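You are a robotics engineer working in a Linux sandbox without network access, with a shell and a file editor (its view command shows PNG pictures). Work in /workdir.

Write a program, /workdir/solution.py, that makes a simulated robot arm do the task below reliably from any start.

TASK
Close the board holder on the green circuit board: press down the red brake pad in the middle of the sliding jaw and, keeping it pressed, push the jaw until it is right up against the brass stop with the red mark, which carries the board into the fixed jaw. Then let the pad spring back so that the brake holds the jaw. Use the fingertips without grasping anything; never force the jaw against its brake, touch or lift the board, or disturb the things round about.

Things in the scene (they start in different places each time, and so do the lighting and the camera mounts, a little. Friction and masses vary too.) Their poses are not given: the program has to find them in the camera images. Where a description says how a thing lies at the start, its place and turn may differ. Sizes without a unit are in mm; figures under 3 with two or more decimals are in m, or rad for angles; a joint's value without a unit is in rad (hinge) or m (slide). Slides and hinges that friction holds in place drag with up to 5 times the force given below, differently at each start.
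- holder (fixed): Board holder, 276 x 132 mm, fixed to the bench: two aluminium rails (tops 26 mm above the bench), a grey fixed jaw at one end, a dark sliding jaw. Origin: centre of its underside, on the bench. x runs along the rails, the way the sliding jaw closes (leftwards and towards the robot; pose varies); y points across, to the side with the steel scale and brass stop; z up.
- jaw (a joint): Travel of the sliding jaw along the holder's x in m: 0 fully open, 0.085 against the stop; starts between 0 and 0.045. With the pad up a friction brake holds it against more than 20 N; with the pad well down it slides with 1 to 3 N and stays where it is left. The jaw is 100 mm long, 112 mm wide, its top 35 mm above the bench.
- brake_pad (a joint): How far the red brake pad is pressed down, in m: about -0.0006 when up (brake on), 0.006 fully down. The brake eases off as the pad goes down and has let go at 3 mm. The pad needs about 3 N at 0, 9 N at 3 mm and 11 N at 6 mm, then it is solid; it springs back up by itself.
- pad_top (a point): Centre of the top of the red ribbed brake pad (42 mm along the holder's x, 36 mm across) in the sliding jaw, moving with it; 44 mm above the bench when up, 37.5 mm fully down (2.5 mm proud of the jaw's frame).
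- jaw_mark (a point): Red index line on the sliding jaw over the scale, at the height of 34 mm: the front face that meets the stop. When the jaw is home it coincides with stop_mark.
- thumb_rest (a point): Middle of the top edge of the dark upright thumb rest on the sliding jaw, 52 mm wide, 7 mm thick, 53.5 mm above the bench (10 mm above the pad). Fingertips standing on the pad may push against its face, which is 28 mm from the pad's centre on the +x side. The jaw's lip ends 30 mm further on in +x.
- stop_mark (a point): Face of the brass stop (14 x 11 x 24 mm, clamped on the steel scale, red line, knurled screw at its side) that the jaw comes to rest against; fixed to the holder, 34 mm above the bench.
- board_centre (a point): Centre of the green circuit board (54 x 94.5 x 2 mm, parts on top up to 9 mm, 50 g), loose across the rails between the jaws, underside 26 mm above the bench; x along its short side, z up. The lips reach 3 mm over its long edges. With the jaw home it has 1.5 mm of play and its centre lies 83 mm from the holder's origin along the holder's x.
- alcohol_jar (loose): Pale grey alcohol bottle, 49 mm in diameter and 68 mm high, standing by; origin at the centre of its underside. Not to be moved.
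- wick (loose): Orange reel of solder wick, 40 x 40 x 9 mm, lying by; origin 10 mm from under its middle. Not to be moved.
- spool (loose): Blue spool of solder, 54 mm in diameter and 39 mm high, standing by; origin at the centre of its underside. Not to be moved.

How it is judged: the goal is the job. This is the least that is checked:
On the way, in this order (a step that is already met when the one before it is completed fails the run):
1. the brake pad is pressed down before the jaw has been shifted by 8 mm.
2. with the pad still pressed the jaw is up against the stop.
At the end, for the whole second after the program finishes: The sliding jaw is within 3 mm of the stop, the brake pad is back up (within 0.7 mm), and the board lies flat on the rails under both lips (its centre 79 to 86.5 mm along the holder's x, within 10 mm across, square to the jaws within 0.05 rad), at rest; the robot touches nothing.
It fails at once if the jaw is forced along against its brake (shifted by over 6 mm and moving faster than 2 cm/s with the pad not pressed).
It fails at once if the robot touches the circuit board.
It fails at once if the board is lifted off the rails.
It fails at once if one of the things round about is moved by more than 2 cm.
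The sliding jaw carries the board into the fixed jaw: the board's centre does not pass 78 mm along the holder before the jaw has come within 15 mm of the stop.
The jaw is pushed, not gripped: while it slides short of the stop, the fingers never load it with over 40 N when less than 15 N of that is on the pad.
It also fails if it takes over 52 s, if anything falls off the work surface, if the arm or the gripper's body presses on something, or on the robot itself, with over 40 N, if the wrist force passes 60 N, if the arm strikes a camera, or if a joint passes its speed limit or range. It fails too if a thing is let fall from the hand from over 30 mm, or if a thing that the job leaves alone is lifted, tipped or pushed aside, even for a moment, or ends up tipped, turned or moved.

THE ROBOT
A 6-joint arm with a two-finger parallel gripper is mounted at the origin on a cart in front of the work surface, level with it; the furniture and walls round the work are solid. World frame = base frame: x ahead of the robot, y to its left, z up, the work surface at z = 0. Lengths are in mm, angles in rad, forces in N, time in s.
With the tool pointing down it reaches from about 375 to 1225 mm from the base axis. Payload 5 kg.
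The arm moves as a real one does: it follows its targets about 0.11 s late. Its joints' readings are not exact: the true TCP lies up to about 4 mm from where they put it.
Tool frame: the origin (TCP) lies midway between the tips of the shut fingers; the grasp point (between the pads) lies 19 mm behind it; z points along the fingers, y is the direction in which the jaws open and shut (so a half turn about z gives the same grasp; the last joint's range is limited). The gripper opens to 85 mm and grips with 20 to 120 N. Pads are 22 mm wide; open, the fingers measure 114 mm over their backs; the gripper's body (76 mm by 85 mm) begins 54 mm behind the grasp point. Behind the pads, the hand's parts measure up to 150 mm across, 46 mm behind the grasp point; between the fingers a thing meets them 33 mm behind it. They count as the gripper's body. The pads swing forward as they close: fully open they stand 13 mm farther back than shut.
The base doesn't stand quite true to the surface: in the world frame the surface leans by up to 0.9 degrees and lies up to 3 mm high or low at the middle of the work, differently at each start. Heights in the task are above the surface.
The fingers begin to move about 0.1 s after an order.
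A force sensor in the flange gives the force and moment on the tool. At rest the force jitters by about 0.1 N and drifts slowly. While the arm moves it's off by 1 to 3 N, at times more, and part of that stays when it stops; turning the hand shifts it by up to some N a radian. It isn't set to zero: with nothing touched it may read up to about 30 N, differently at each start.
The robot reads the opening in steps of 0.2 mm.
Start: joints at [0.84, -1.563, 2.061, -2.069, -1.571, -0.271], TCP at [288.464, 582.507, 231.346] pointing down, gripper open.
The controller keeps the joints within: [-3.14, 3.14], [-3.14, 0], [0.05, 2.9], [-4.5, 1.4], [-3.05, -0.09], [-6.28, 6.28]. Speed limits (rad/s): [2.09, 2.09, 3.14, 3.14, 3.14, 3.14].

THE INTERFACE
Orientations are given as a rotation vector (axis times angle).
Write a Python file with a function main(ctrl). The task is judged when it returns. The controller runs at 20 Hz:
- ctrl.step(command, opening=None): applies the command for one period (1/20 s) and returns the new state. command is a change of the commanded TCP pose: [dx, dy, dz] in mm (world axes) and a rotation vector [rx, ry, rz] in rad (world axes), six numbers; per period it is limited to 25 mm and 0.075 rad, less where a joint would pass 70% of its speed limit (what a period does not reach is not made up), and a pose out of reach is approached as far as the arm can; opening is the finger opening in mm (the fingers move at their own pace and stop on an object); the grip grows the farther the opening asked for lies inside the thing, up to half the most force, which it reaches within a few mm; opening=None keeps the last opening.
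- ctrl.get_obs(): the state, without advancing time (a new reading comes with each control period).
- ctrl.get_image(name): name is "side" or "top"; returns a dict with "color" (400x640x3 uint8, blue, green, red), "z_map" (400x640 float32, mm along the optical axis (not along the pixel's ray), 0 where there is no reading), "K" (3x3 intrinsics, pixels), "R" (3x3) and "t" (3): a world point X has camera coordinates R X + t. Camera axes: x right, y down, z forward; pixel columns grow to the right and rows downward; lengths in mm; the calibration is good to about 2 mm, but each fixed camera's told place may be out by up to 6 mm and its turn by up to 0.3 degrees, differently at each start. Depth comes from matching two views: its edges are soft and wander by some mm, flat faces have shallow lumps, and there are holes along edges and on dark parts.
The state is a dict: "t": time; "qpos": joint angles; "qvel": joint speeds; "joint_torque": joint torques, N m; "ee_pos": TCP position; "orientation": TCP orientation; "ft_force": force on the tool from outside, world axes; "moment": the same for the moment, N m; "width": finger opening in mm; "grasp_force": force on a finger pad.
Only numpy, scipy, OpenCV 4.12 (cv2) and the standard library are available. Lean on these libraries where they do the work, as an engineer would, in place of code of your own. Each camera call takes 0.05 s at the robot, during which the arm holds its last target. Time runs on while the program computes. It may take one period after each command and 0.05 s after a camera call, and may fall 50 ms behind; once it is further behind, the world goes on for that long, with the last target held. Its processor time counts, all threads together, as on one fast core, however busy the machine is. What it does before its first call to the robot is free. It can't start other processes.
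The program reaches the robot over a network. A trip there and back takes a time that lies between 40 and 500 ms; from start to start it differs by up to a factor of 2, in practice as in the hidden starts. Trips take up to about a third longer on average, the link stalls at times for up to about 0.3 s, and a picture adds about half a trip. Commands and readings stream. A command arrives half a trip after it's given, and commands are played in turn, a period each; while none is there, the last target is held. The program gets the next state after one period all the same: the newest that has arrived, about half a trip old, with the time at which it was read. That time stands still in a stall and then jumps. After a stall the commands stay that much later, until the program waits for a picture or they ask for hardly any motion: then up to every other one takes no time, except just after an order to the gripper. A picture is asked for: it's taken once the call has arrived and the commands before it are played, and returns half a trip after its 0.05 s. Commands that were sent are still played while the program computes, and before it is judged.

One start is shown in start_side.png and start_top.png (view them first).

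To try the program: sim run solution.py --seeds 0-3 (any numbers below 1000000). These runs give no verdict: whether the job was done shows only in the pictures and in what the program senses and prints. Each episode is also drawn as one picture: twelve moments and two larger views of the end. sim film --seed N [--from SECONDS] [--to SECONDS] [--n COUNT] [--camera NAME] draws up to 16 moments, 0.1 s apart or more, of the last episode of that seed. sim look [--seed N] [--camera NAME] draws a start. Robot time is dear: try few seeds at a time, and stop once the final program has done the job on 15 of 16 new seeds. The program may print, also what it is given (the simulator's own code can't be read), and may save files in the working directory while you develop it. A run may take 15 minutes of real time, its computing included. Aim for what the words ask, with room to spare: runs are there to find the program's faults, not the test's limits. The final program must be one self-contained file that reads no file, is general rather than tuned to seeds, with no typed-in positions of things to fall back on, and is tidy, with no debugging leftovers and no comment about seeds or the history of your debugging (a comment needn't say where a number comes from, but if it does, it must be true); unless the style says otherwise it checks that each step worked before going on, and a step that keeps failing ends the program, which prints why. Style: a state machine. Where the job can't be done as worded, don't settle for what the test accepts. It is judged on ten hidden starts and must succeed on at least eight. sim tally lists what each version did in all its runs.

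View /workdir/start_side.png

View /workdir/start_top.png

```bash
cd /workdir; ls -la; sim --help; sim run --help; sim look --help; nproc
```

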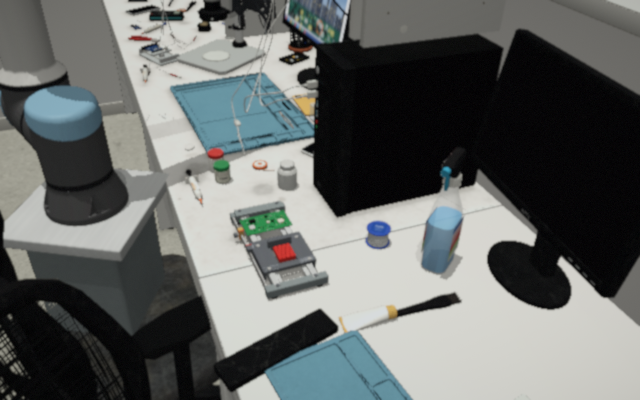

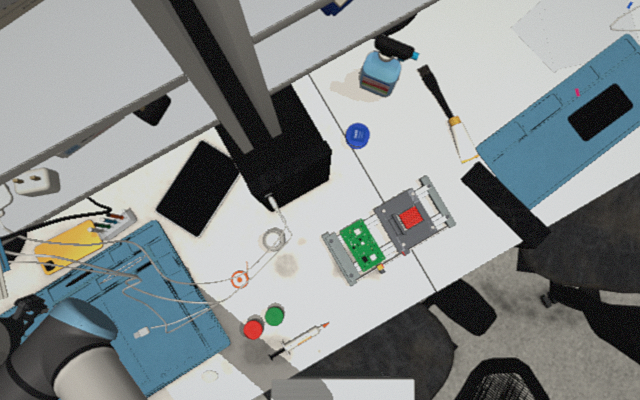

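```text
total 784
drwxr-xr-x  3 agent agent   4096 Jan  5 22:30 .
drwxr-xr-x 23 root  root    4096 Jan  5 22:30 ..
drwxr-xr-x  2 agent agent   4096 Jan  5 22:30 pics
-rw-r--r--  1 agent agent 324496 Jan  1  1970 start_side.png
-rw-r--r--  1 agent agent 460174 Jan  1  1970 start_top.png
usage: sim [-h] {run,look,film,tally} ...

positional arguments:
  {run,look,film,tally}

options:
  -h, --help            show this help message and exit
usage: sim run [-h] [--seeds SEEDS] [--film] program

positional arguments:
  program

options:
  -h, --help     show this help message and exit
  --seeds SEEDS
  --film
usage: sim look [-h] [--seed SEED] [--camera CAMERA]

options:
  -h, --help       show this help message and exit
  --seed SEED
  --camera CAMERA
4
```

```bash
cd /workdir; mkdir -p data; cat > cap.py <<'E'
import numpy as np, pickle, time
def main(ctrl):
    o=ctrl.get_obs(); print(o)
    d={'obs':o}
    for n in('top','side'):
        d[n]=[ctrl.get_image(n) for _ in range(3)]
        print(ctrl.get_obs()['t'])
    i=d['top'][0]; print(i['K'],i['R'],-i['R'].T@i['t'])
    i=d['side'][0]; print(i['K'],i['R'],-i['R'].T@i['t'])
    f='/workdir/data/c_%d.pkl'%(abs(o['ft_force'][0])*1e5)
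    print(f); pickle.dump(d,open(f,'wb'))
E
sim run cap.py --seeds 0-5; ls data pics; python3 -c "import matplotlib, cv2, scipy"
```

```text
seed 0: ran (2.88 s)
  peaks (forces smoothed over 0.04 s; joint_speed as a share of its limit): {'wrist_N': 0.04, 'joint_speed': 0.0}
  printed:
    {'t': 0.0, 'qpos': array([ 0.83999808, -1.56330093,  2.06120384, -2.06879928, -1.57079935,
           -0.27100506]), 'qvel': array([ 1.93079947e-03, -9.91955235e-04, -4.19047764e-03, -1.53704971e-03,
           -3.28444593e-03,  2.74441936e-05]), 'joint_torque': array([-3.73866642e-02, -4.25489037e+01, -4.12453053e+01, -4.11975285e+00,
           -1.17167746e-02,  9.01570434e-03]), 'ee_pos': array([288.46334502, 582.50459951, 231.34425642]), 'orientation': array([-2.66918893e+00, -1.65676692e+00, -1.52162035e-04]), 'ft_force': array([  6.55478923,  12.33183172, -20.63881891]), 'moment': array([ 0.28722956, -0.37434739, -0.13184564]), 'grasp_force': 0.0, 'width': 85.47}
    0.7
    1.5083
    [[608.18407329   0.         320.90554664]
     [  0.         608.18407329 195.73205536]
     [  0.           0.           1.        ]] [[ 0.00266991 -0.99997475 -0.00658504]
     [-0.99577022 -0.0020538  -0.09185558]
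     [ 0.09183974  0.00680243 -0.99575057]] [ 421.9631185    36.90414803 1375.2166199 ]
    [[583.32418155   0.         317.27871507]
     [  0.         583.32418155 199.83207337]
     [  0.           0.           1.        ]] [[ 0.99365436  0.11094193 -0.01851773]
     [ 0.0472339  -0.56100032 -0.82646694]
     [-0.10207828  0.82034781 -0.56268063]] [  655.67323266 -1050.63903286   802.77354211]
    /workdir/data/c_655478.pkl
seed 1: ran (3.18 s)
  peaks (forces smoothed over 0.04 s; joint_speed as a share of its limit): {'wrist_N': 0.04, 'joint_speed': 0.0}
  printed:
    {'t': 0.0, 'qpos': array([ 0.84000042, -1.56329869,  2.06120037, -2.06880176, -1.57079874,
           -0.27099879]), 'qvel': array([-7.38131621e-04,  7.78568212e-04, -3.15316122e-03, -4.08623177e-05,
            4.27883151e-03,  2.87452529e-03]), 'joint_torque': array([-6.59368304e-01, -4.14648925e+01, -4.15687231e+01, -4.14717427e+00,
            7.44564145e-03,  2.11675680e-02]), 'ee_pos': array([288.46370408, 582.50746165, 231.34530354]), 'orientation': array([-2.66919081e+00, -1.65676082e+00, -1.57468158e-04]), 'ft_force': array([  1.76279407, -11.94628676,  -5.32712473]), 'moment': array([-0.1211727 ,  0.05499942, -0.15459042]), 'grasp_force': 0.0, 'width': 85.47}
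    0.85
    1.8
    [[608.18407329   0.         320.90554664]
     [  0.         608.18407329 195.73205536]
     [  0.           0.           1.        ]] [[-0.01920383 -0.99979532  0.00636713]
     [-0.998293    0.01882287 -0.05528814]
     [ 0.05515698 -0.007418   -0.99845014]] [ 438.37911449   38.81884675 1369.0614837 ]
    [[583.32418155   0.         317.27871507]
     [  0.         583.32418155 199.83207337]
     [  0.           0.           1.        ]] [[ 0.99090602  0.13270499 -0.02224049]
     [ 0.06110585 -0.59107196 -0.80430094]
     [-0.11988048  0.79562763 -0.59380582]] [  683.38545718 -1038.22277578   831.25889236]
    /workdir/data/c_176279.pkl
seed 2: ran (2.86 s)
  peaks (forces smoothed over 0.04 s; joint_speed as a share of its limit): {'wrist_N': 0.04, 'joint_speed': 0.0}
  printed:
    {'t': 0.0, 'qpos': array([ 0.84000372, -1.56329868,  2.06120182, -2.06879946, -1.57080136,
           -0.2709969 ]), 'qvel': array([-0.00127074, -0.00157959,  0.00226179,  0.00164651,  0.00225238,
           -0.00286956]), 'joint_torque': array([ 1.15711355e-01, -4.28553381e+01, -4.11663911e+01, -4.11317342e+00,
           -7.80466958e-03, -1.63584650e-02]), 'ee_pos': array([288.46135768, 582.50680403, 231.3441237 ]), 'orientation': array([-2.66919267e+00, -1.65676459e+00, -1.52970488e-04]), 'ft_force': array([ -0.49246701,  -4.39607182, -17.76223846]), 'moment': array([ 0.17891165,  0.22847458, -0.06067398]), 'grasp_force': 0.0, 'width': 85.47}
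    0.7083
    1.4833
    [[608.18407329   0.         320.90554664]
     [  0.         608.18407329 195.73205536]
     [  0.           0.           1.        ]] [[-0.02933098 -0.99944284 -0.01592837]
     [-0.99535168  0.0306659  -0.09129427]
     [ 0.09173186  0.01317658 -0.99569656]] [ 403.96893419   15.63836035 1395.79051007]
    [[583.32418155   0.         317.27871507]
     [  0.         583.32418155 199.83207337]
     [  0.           0.           1.        ]] [[ 0.99331176  0.11511276 -0.00898927]
     [ 0.05663968 -0.55362648 -0.83083672]
     [-0.10061661  0.82477074 -0.55644365]] [  675.95716835 -1052.51033693   815.96640922]
    /workdir/data/c_49246.pkl
seed 3: ran (2.98 s)
  peaks (forces smoothed over 0.04 s; joint_speed as a share of its limit): {'wrist_N': 0.06, 'joint_speed': 0.0}
  printed:
    {'t': 0.0, 'qpos': array([ 0.84000132, -1.56329905,  2.06119936, -2.06879976, -1.57079554,
           -0.27100005]), 'qvel': array([-0.00167202,  0.00208549,  0.00043754,  0.00229725, -0.00069451,
           -0.00193899]), 'joint_torque': array([ 7.67750674e-01, -4.31558747e+01, -4.10876509e+01, -4.08004593e+00,
            2.96415257e-02, -3.22101517e-03]), 'ee_pos': array([288.46247409, 582.50831985, 231.34592266]), 'orientation': array([-2.66918656e+00, -1.65676218e+00, -1.55129006e-04]), 'ft_force': array([5.8784561 , 0.11359919, 0.81702562]), 'moment': array([ 0.00222658, -0.07870308, -0.03404865]), 'grasp_force': 0.0, 'width': 85.47}
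    0.75
    1.5917
    [[608.18407329   0.         320.90554664]
     [  0.         608.18407329 195.73205536]
     [  0.           0.           1.        ]] [[-0.01240801 -0.9998912  -0.00797634]
     [-0.99585692  0.01307581 -0.089989  ]
     [ 0.09008351  0.00682671 -0.99591082]] [ 402.21174091   23.74276641 1387.5494105 ]
    [[583.32418155   0.         317.27871507]
     [  0.         583.32418155 199.83207337]
     [  0.           0.           1.        ]] [[ 0.99186478  0.12155085  0.03781079]
     [ 0.10089032 -0.56951263 -0.81576743]
     [-0.0776235   0.81294572 -0.57714283]] [  642.8539342  -1049.96202579   818.82804056]
    /workdir/data/c_587845.pkl
seed 4: ran (3.43 s)
  peaks (forces smoothed over 0.04 s; joint_speed as a share of its limit): {'wrist_N': 0.03, 'joint_speed': 0.0}
  printed:
    {'t': 0.0, 'qpos': array([ 0.84000107, -1.56329859,  2.06120127, -2.06879797, -1.57079815,
           -0.27100013]), 'qvel': array([-0.00052793,  0.00097119, -0.0014405 , -0.00087822, -0.00228536,
            0.00096711]), 'joint_torque': array([-4.67204831e-01, -4.15774613e+01, -4.15655005e+01, -4.13999489e+00,
           -2.78668277e-02, -1.26417049e-02]), 'ee_pos': array([288.46213377, 582.50657359, 231.34423143]), 'orientation': array([-2.66918982e+00, -1.65676389e+00, -1.50003507e-04]), 'ft_force': array([-14.78578913,  -1.36149474,  -4.40071965]), 'moment': array([ 0.00955754,  0.45635479, -0.16405316]), 'grasp_force': 0.0, 'width': 85.47}
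    0.9333
    2.0333
    [[608.18407329   0.         320.90554664]
     [  0.         608.18407329 195.73205536]
     [  0.           0.           1.        ]] [[-0.03279787 -0.99942519  0.00857854]
     [-0.99581129  0.03194392 -0.0856706 ]
     [ 0.08534732 -0.01135242 -0.99628658]] [ 435.60944425   39.51665786 1368.39349114]
    [[583.32418155   0.         317.27871507]
     [  0.         583.32418155 199.83207337]
     [  0.           0.           1.        ]] [[ 0.99149721  0.1298139   0.0090356 ]
     [ 0.08290854 -0.57667033 -0.81275919]
     [-0.10029688  0.8065976  -0.5825297 ]] [  669.43597404 -1035.42414642   837.52011285]
    /workdir/data/c_1478578.pkl
seed 5: ran (2.88 s)
  peaks (forces smoothed over 0.04 s; joint_speed as a share of its limit): {'wrist_N': 0.03, 'joint_speed': 0.0}
  printed:
    {'t': 0.0, 'qpos': array([ 0.84000149, -1.56330114,  2.06120053, -2.06880338, -1.57079781,
           -0.27100329]), 'qvel': array([ 9.76849447e-04,  4.14480090e-03, -1.82098748e-03, -3.00127178e-03,
            1.16090611e-03, -7.46974810e-05]), 'joint_torque': array([-5.09598637e-02, -4.29071888e+01, -4.11964434e+01, -4.09423412e+00,
           -4.22331024e-02,  1.05543060e-02]), 'ee_pos': array([288.46305716, 582.50814377, 231.34693931]), 'orientation': array([-2.66918450e+00, -1.65676721e+00, -1.62979167e-04]), 'ft_force': array([  2.71107514, -14.46436671,  -2.86830799]), 'moment': array([-0.87470676, -0.28434442,  0.6009706 ]), 'grasp_force': 0.0, 'width': 85.47}
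    0.7167
    1.5167
    [[608.18407329   0.         320.90554664]
     [  0.         608.18407329 195.73205536]
     [  0.           0.           1.        ]] [[-0.019832   -0.9997444  -0.01085467]
     [-0.99481278  0.02081525 -0.09957037]
     [ 0.09977086  0.00882369 -0.99497132]] [ 398.38169344   18.11693592 1393.66556407]
    [[583.32418155   0.         317.27871507]
     [  0.         583.32418155 199.83207337]
     [  0.           0.           1.        ]] [[ 0.99070675  0.13519923 -0.01487596]
     [ 0.0625449  -0.54995222 -0.83285094]
     [-0.12078187  0.82418064 -0.55329741]] [  684.22623603 -1059.54950735   803.30412452]
    /workdir/data/c_271107.pkl
6 run
data:
c_1478578.pkl
c_176279.pkl
c_271107.pkl
c_49246.pkl
c_587845.pkl
c_655478.pkl

pics:
Traceback (most recent call last):
  File "<string>", line 1, in <module>
    import matplotlib, cv2, scipy
ModuleNotFoundError: No module named 'matplotlib'
```

```bash
cd /workdir/data; i=0; for n in 655478 176279 49246 587845 1478578 271107; do mv c_$n.pkl s$i.pkl; i=$((i+1)); done; cd ..
cat > v.py <<'E'
import pickle,numpy as np,cv2
def cloud(i):
    z=i['z_map'];v,u=np.mgrid[:400,:640]
    p=np.stack([u,v,np.ones_like(u)],-1)@np.linalg.inv(i['K']).T*z[...,None]
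    return (p-i['t'])@i['R']
if __name__=='__main__':
  T=[];S=[]
  for s in range(6):
    d=pickle.load(open(f'data/s{s}.pkl','rb'))
    for n,L in(('top',T),('side',S)):
        i=d[n][0];c=np.mean([k['color'] for k in d[n]],0).astype('u1')
        p=i['K']@(i['R']@[470,-120,30]+i['t']);u,v=(p[:2]/p[2]).astype(int)
        L.append(cv2.resize(c[v-85:v+85,u-100:u+100],None,fx=3,fy=3,interpolation=cv2.INTER_CUBIC))
  for n,L in(('top',T),('side',S)): cv2.imwrite(n+'.png',np.vstack([np.hstack(L[:3]),np.hstack(L[3:])]))
  d=pickle.load(open('data/s0.pkl','rb'))
  H=np.full((700,800),-50.)
  for n in('top','side'):
    P=cloud(d[n][0])[d[n][0]['z_map']>0]
    r=((1300-P[:,0])/2).astype(int);c=((900-P[:,1])/2).astype(int);k=(r>=0)&(r<700)&(c>=0)&(c<800)
    np.maximum.at(H,(r[k],c[k]),P[k,2])
  im=cv2.applyColorMap(np.clip((cv2.dilate(H,np.ones((2,2)))+50)/650*255,0,255).astype('u1'),cv2.COLORMAP_TURBO)
  for x in range(0,1300,200): cv2.putText(im,f'x{x}',(0,(1300-x)//2),0,.4,(255,255,255))
  for y in range(-600,900,200): cv2.putText(im,f'|y{y}',((900-y)//2,690),0,.4,(255,255,255))
  cv2.imwrite('h.png',im)
E
python3 v.py
```

View /workdir/top.png

View /workdir/side.png

View /workdir/h.png

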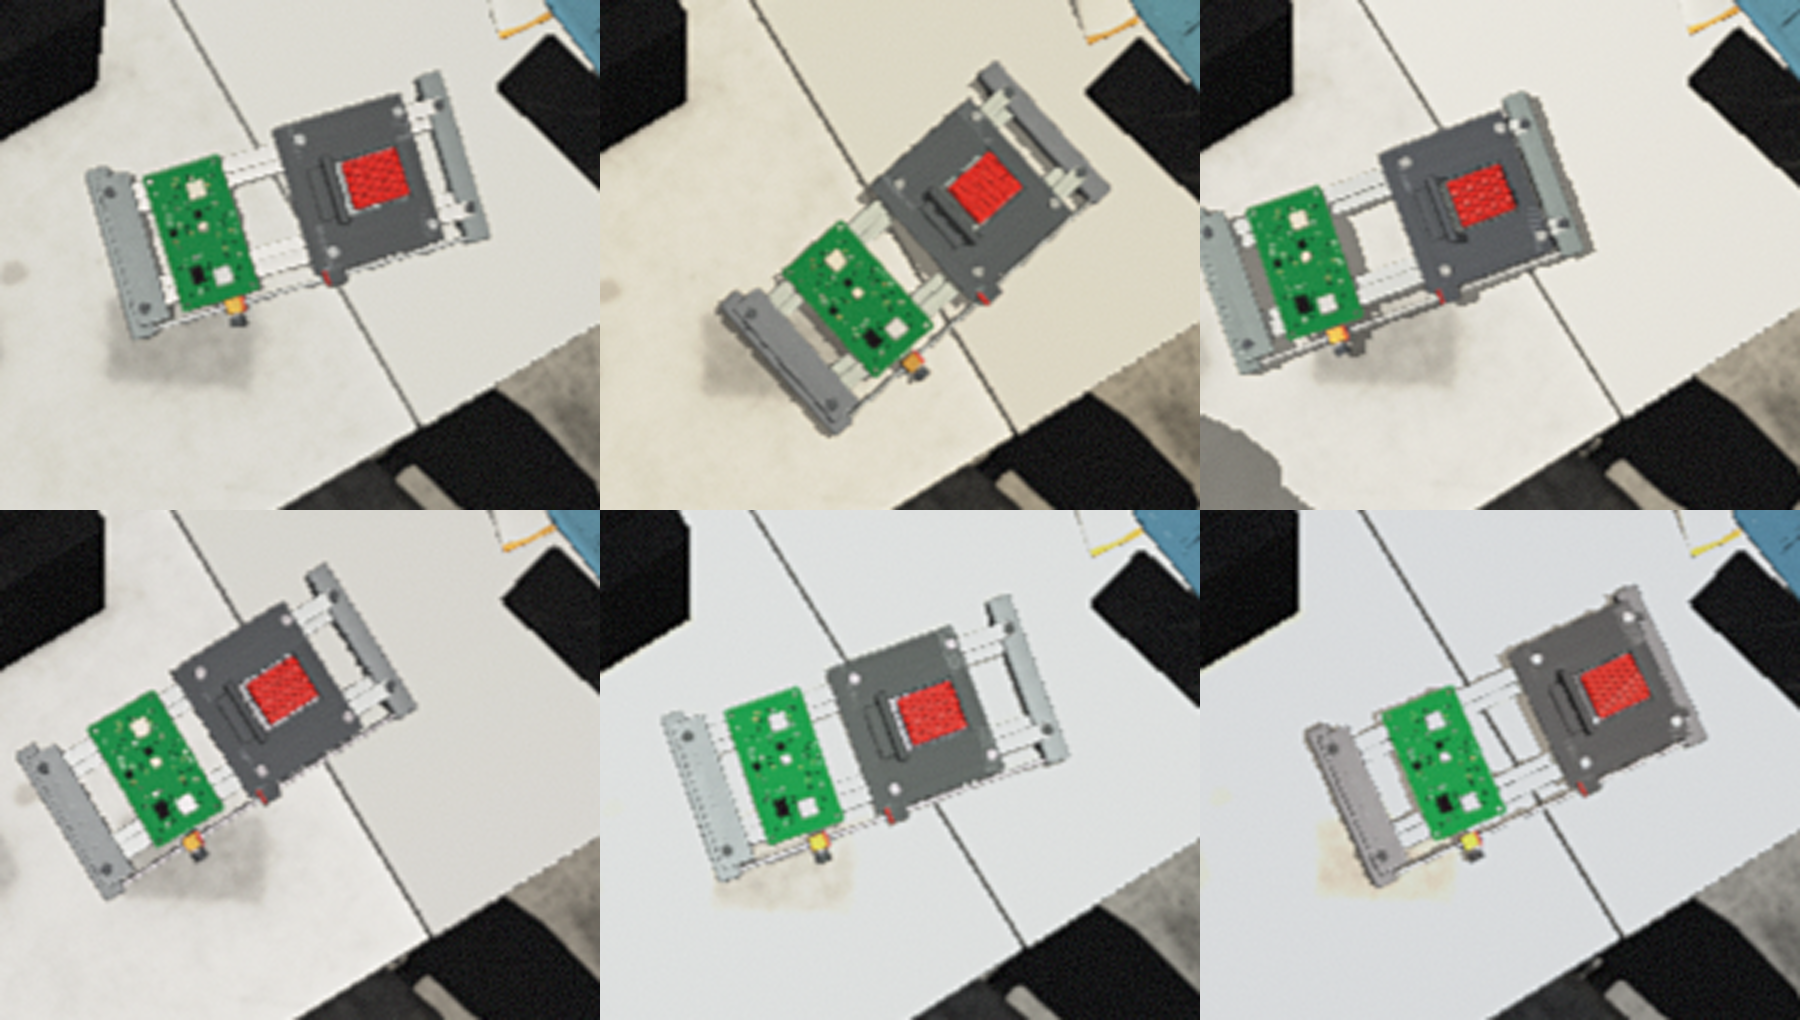

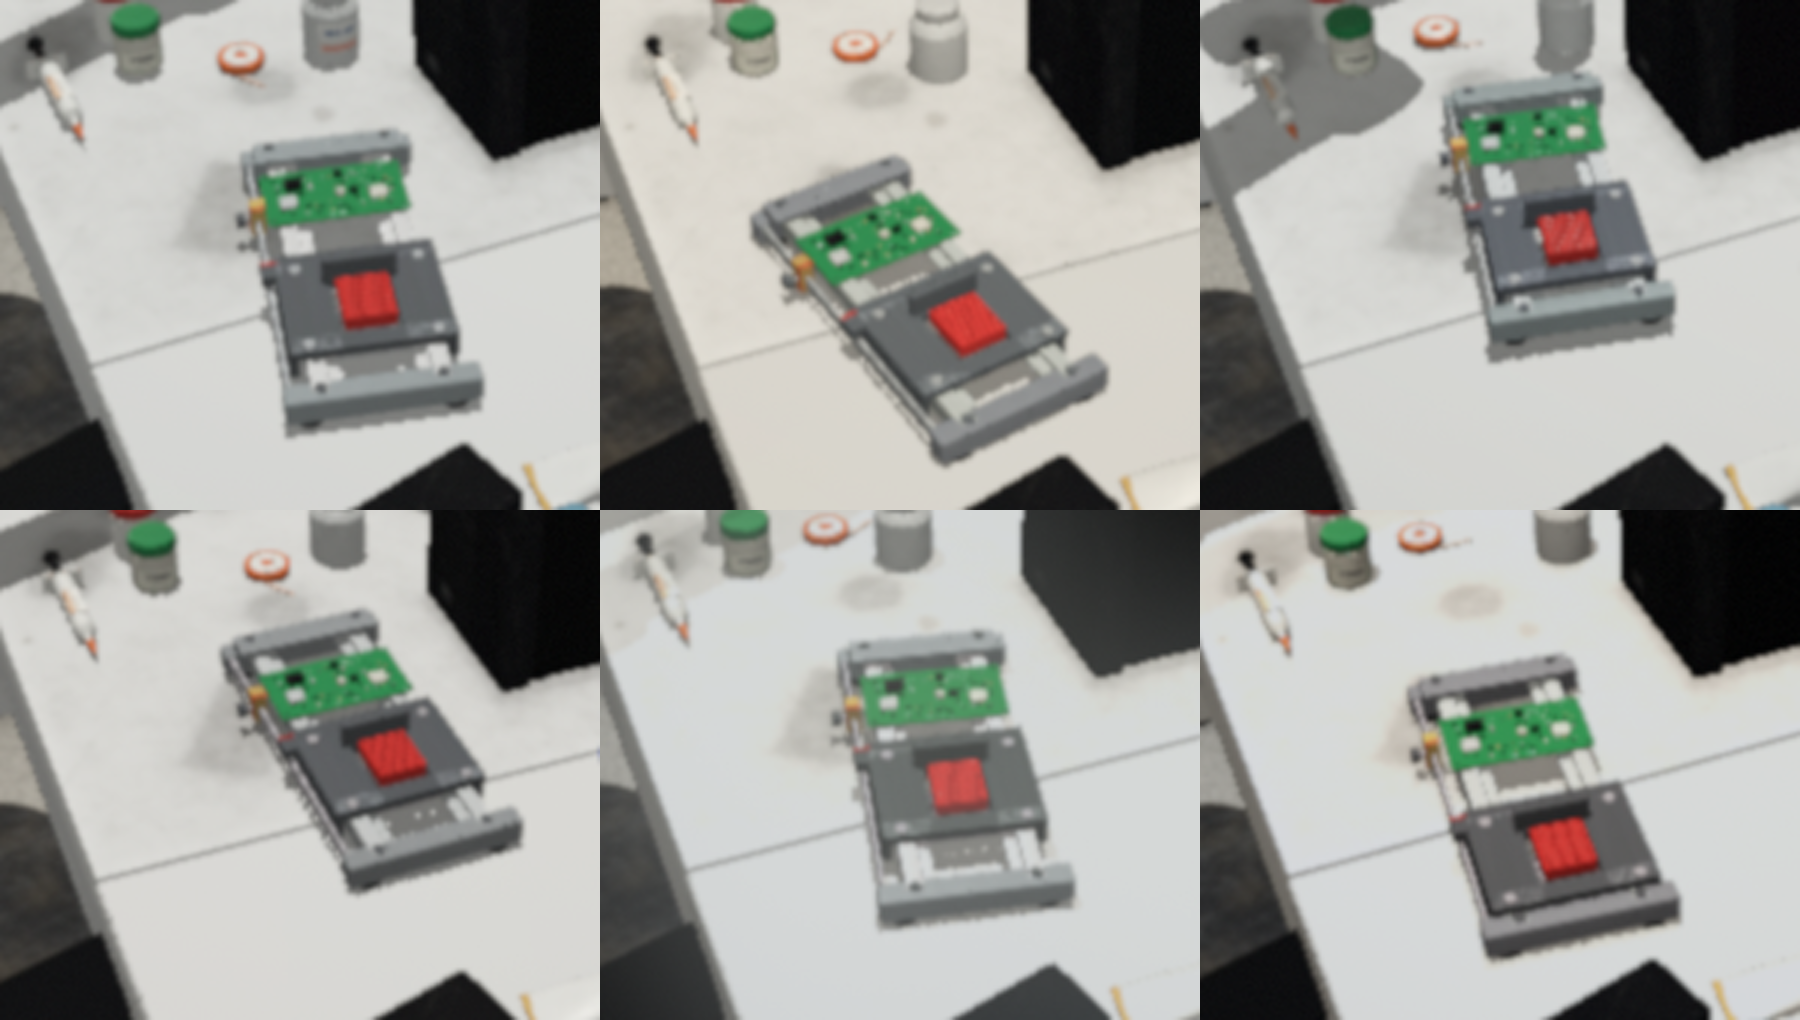

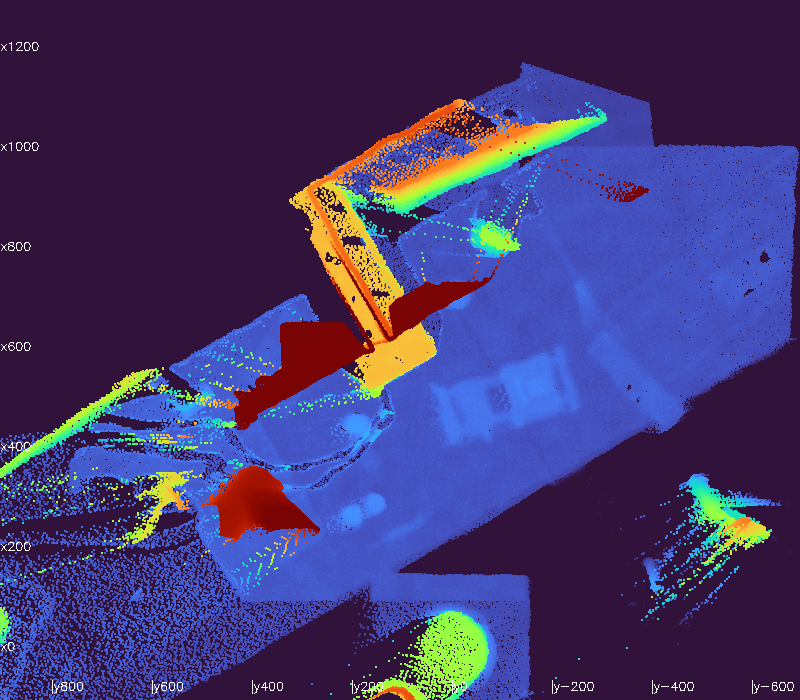

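```bash
cd /workdir; cat > v2.py <<'E'
from v import *
d=pickle.load(open('data/s0.pkl','rb'))
for n in('top','side'):
    c=np.mean([k['color'] for k in d[n]],0);c=(255*(c/255)**.7).astype('u1')
    i=d[n][0];P=cloud(i)
    h=cv2.applyColorMap(np.clip((P[...,2]+50)/950*255,0,255).astype('u1'),cv2.COLORMAP_TURBO);h[i['z_map']==0]=0
    cv2.imwrite(n+'.png',cv2.resize(np.vstack([c,h]),None,fx=2,fy=2,interpolation=cv2.INTER_CUBIC))
    P=P[i['z_map']>0];r=np.hypot(P[:,0],P[:,1]);a=np.degrees(np.arctan2(P[:,1],P[:,0]))
    print(n)
    for z0 in range(100,1000,100):
        print(z0,[int(np.sort(r[k])[2]) if (k:=(a>a0)&(a<a0+10)&(P[:,2]>z0)&(P[:,2]<z0+100)&(r>200)).sum()>3 else 0 for a0 in range(-40,70,10)])
E
python3 v2.py; sim look --seed 0
```

View /workdir/top.png

View /workdir/side.png

```text
top
100 [0, 0, 961, 797, 568, 452, 462, 732, 489, 562, 414]
200 [0, 0, 0, 808, 566, 541, 0, 708, 560, 495, 397]
300 [0, 0, 0, 828, 564, 549, 0, 675, 676, 386, 401]
400 [0, 0, 0, 791, 645, 619, 0, 625, 471, 375, 488]
500 [0, 0, 0, 713, 654, 619, 613, 613, 357, 370, 479]
600 [0, 0, 0, 698, 638, 611, 603, 604, 357, 385, 0]
700 [0, 0, 0, 0, 637, 618, 608, 609, 0, 0, 0]
800 [0, 0, 0, 0, 636, 611, 600, 601, 0, 0, 0]
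900 [0, 0, 0, 0, 0, 618, 0, 0, 0, 0, 0]
side
100 [0, 0, 1016, 795, 563, 545, 552, 587, 628, 550, 777]
200 [0, 0, 1027, 809, 564, 529, 539, 566, 802, 631, 648]
300 [0, 0, 1050, 953, 562, 547, 590, 0, 751, 609, 638]
400 [0, 0, 0, 966, 643, 619, 0, 0, 0, 0, 0]
500 [0, 0, 970, 1003, 0, 0, 0, 0, 0, 0, 0]
600 [0, 962, 963, 0, 0, 0, 0, 0, 0, 0, 0]
700 [0, 0, 0, 0, 0, 0, 0, 0, 0, 0, 0]
800 [0, 0, 0, 0, 0, 0, 0, 0, 0, 0, 0]
900 [0, 0, 0, 0, 0, 0, 0, 0, 0, 0, 0]
picture: /workdir/pics/look_1.png
```

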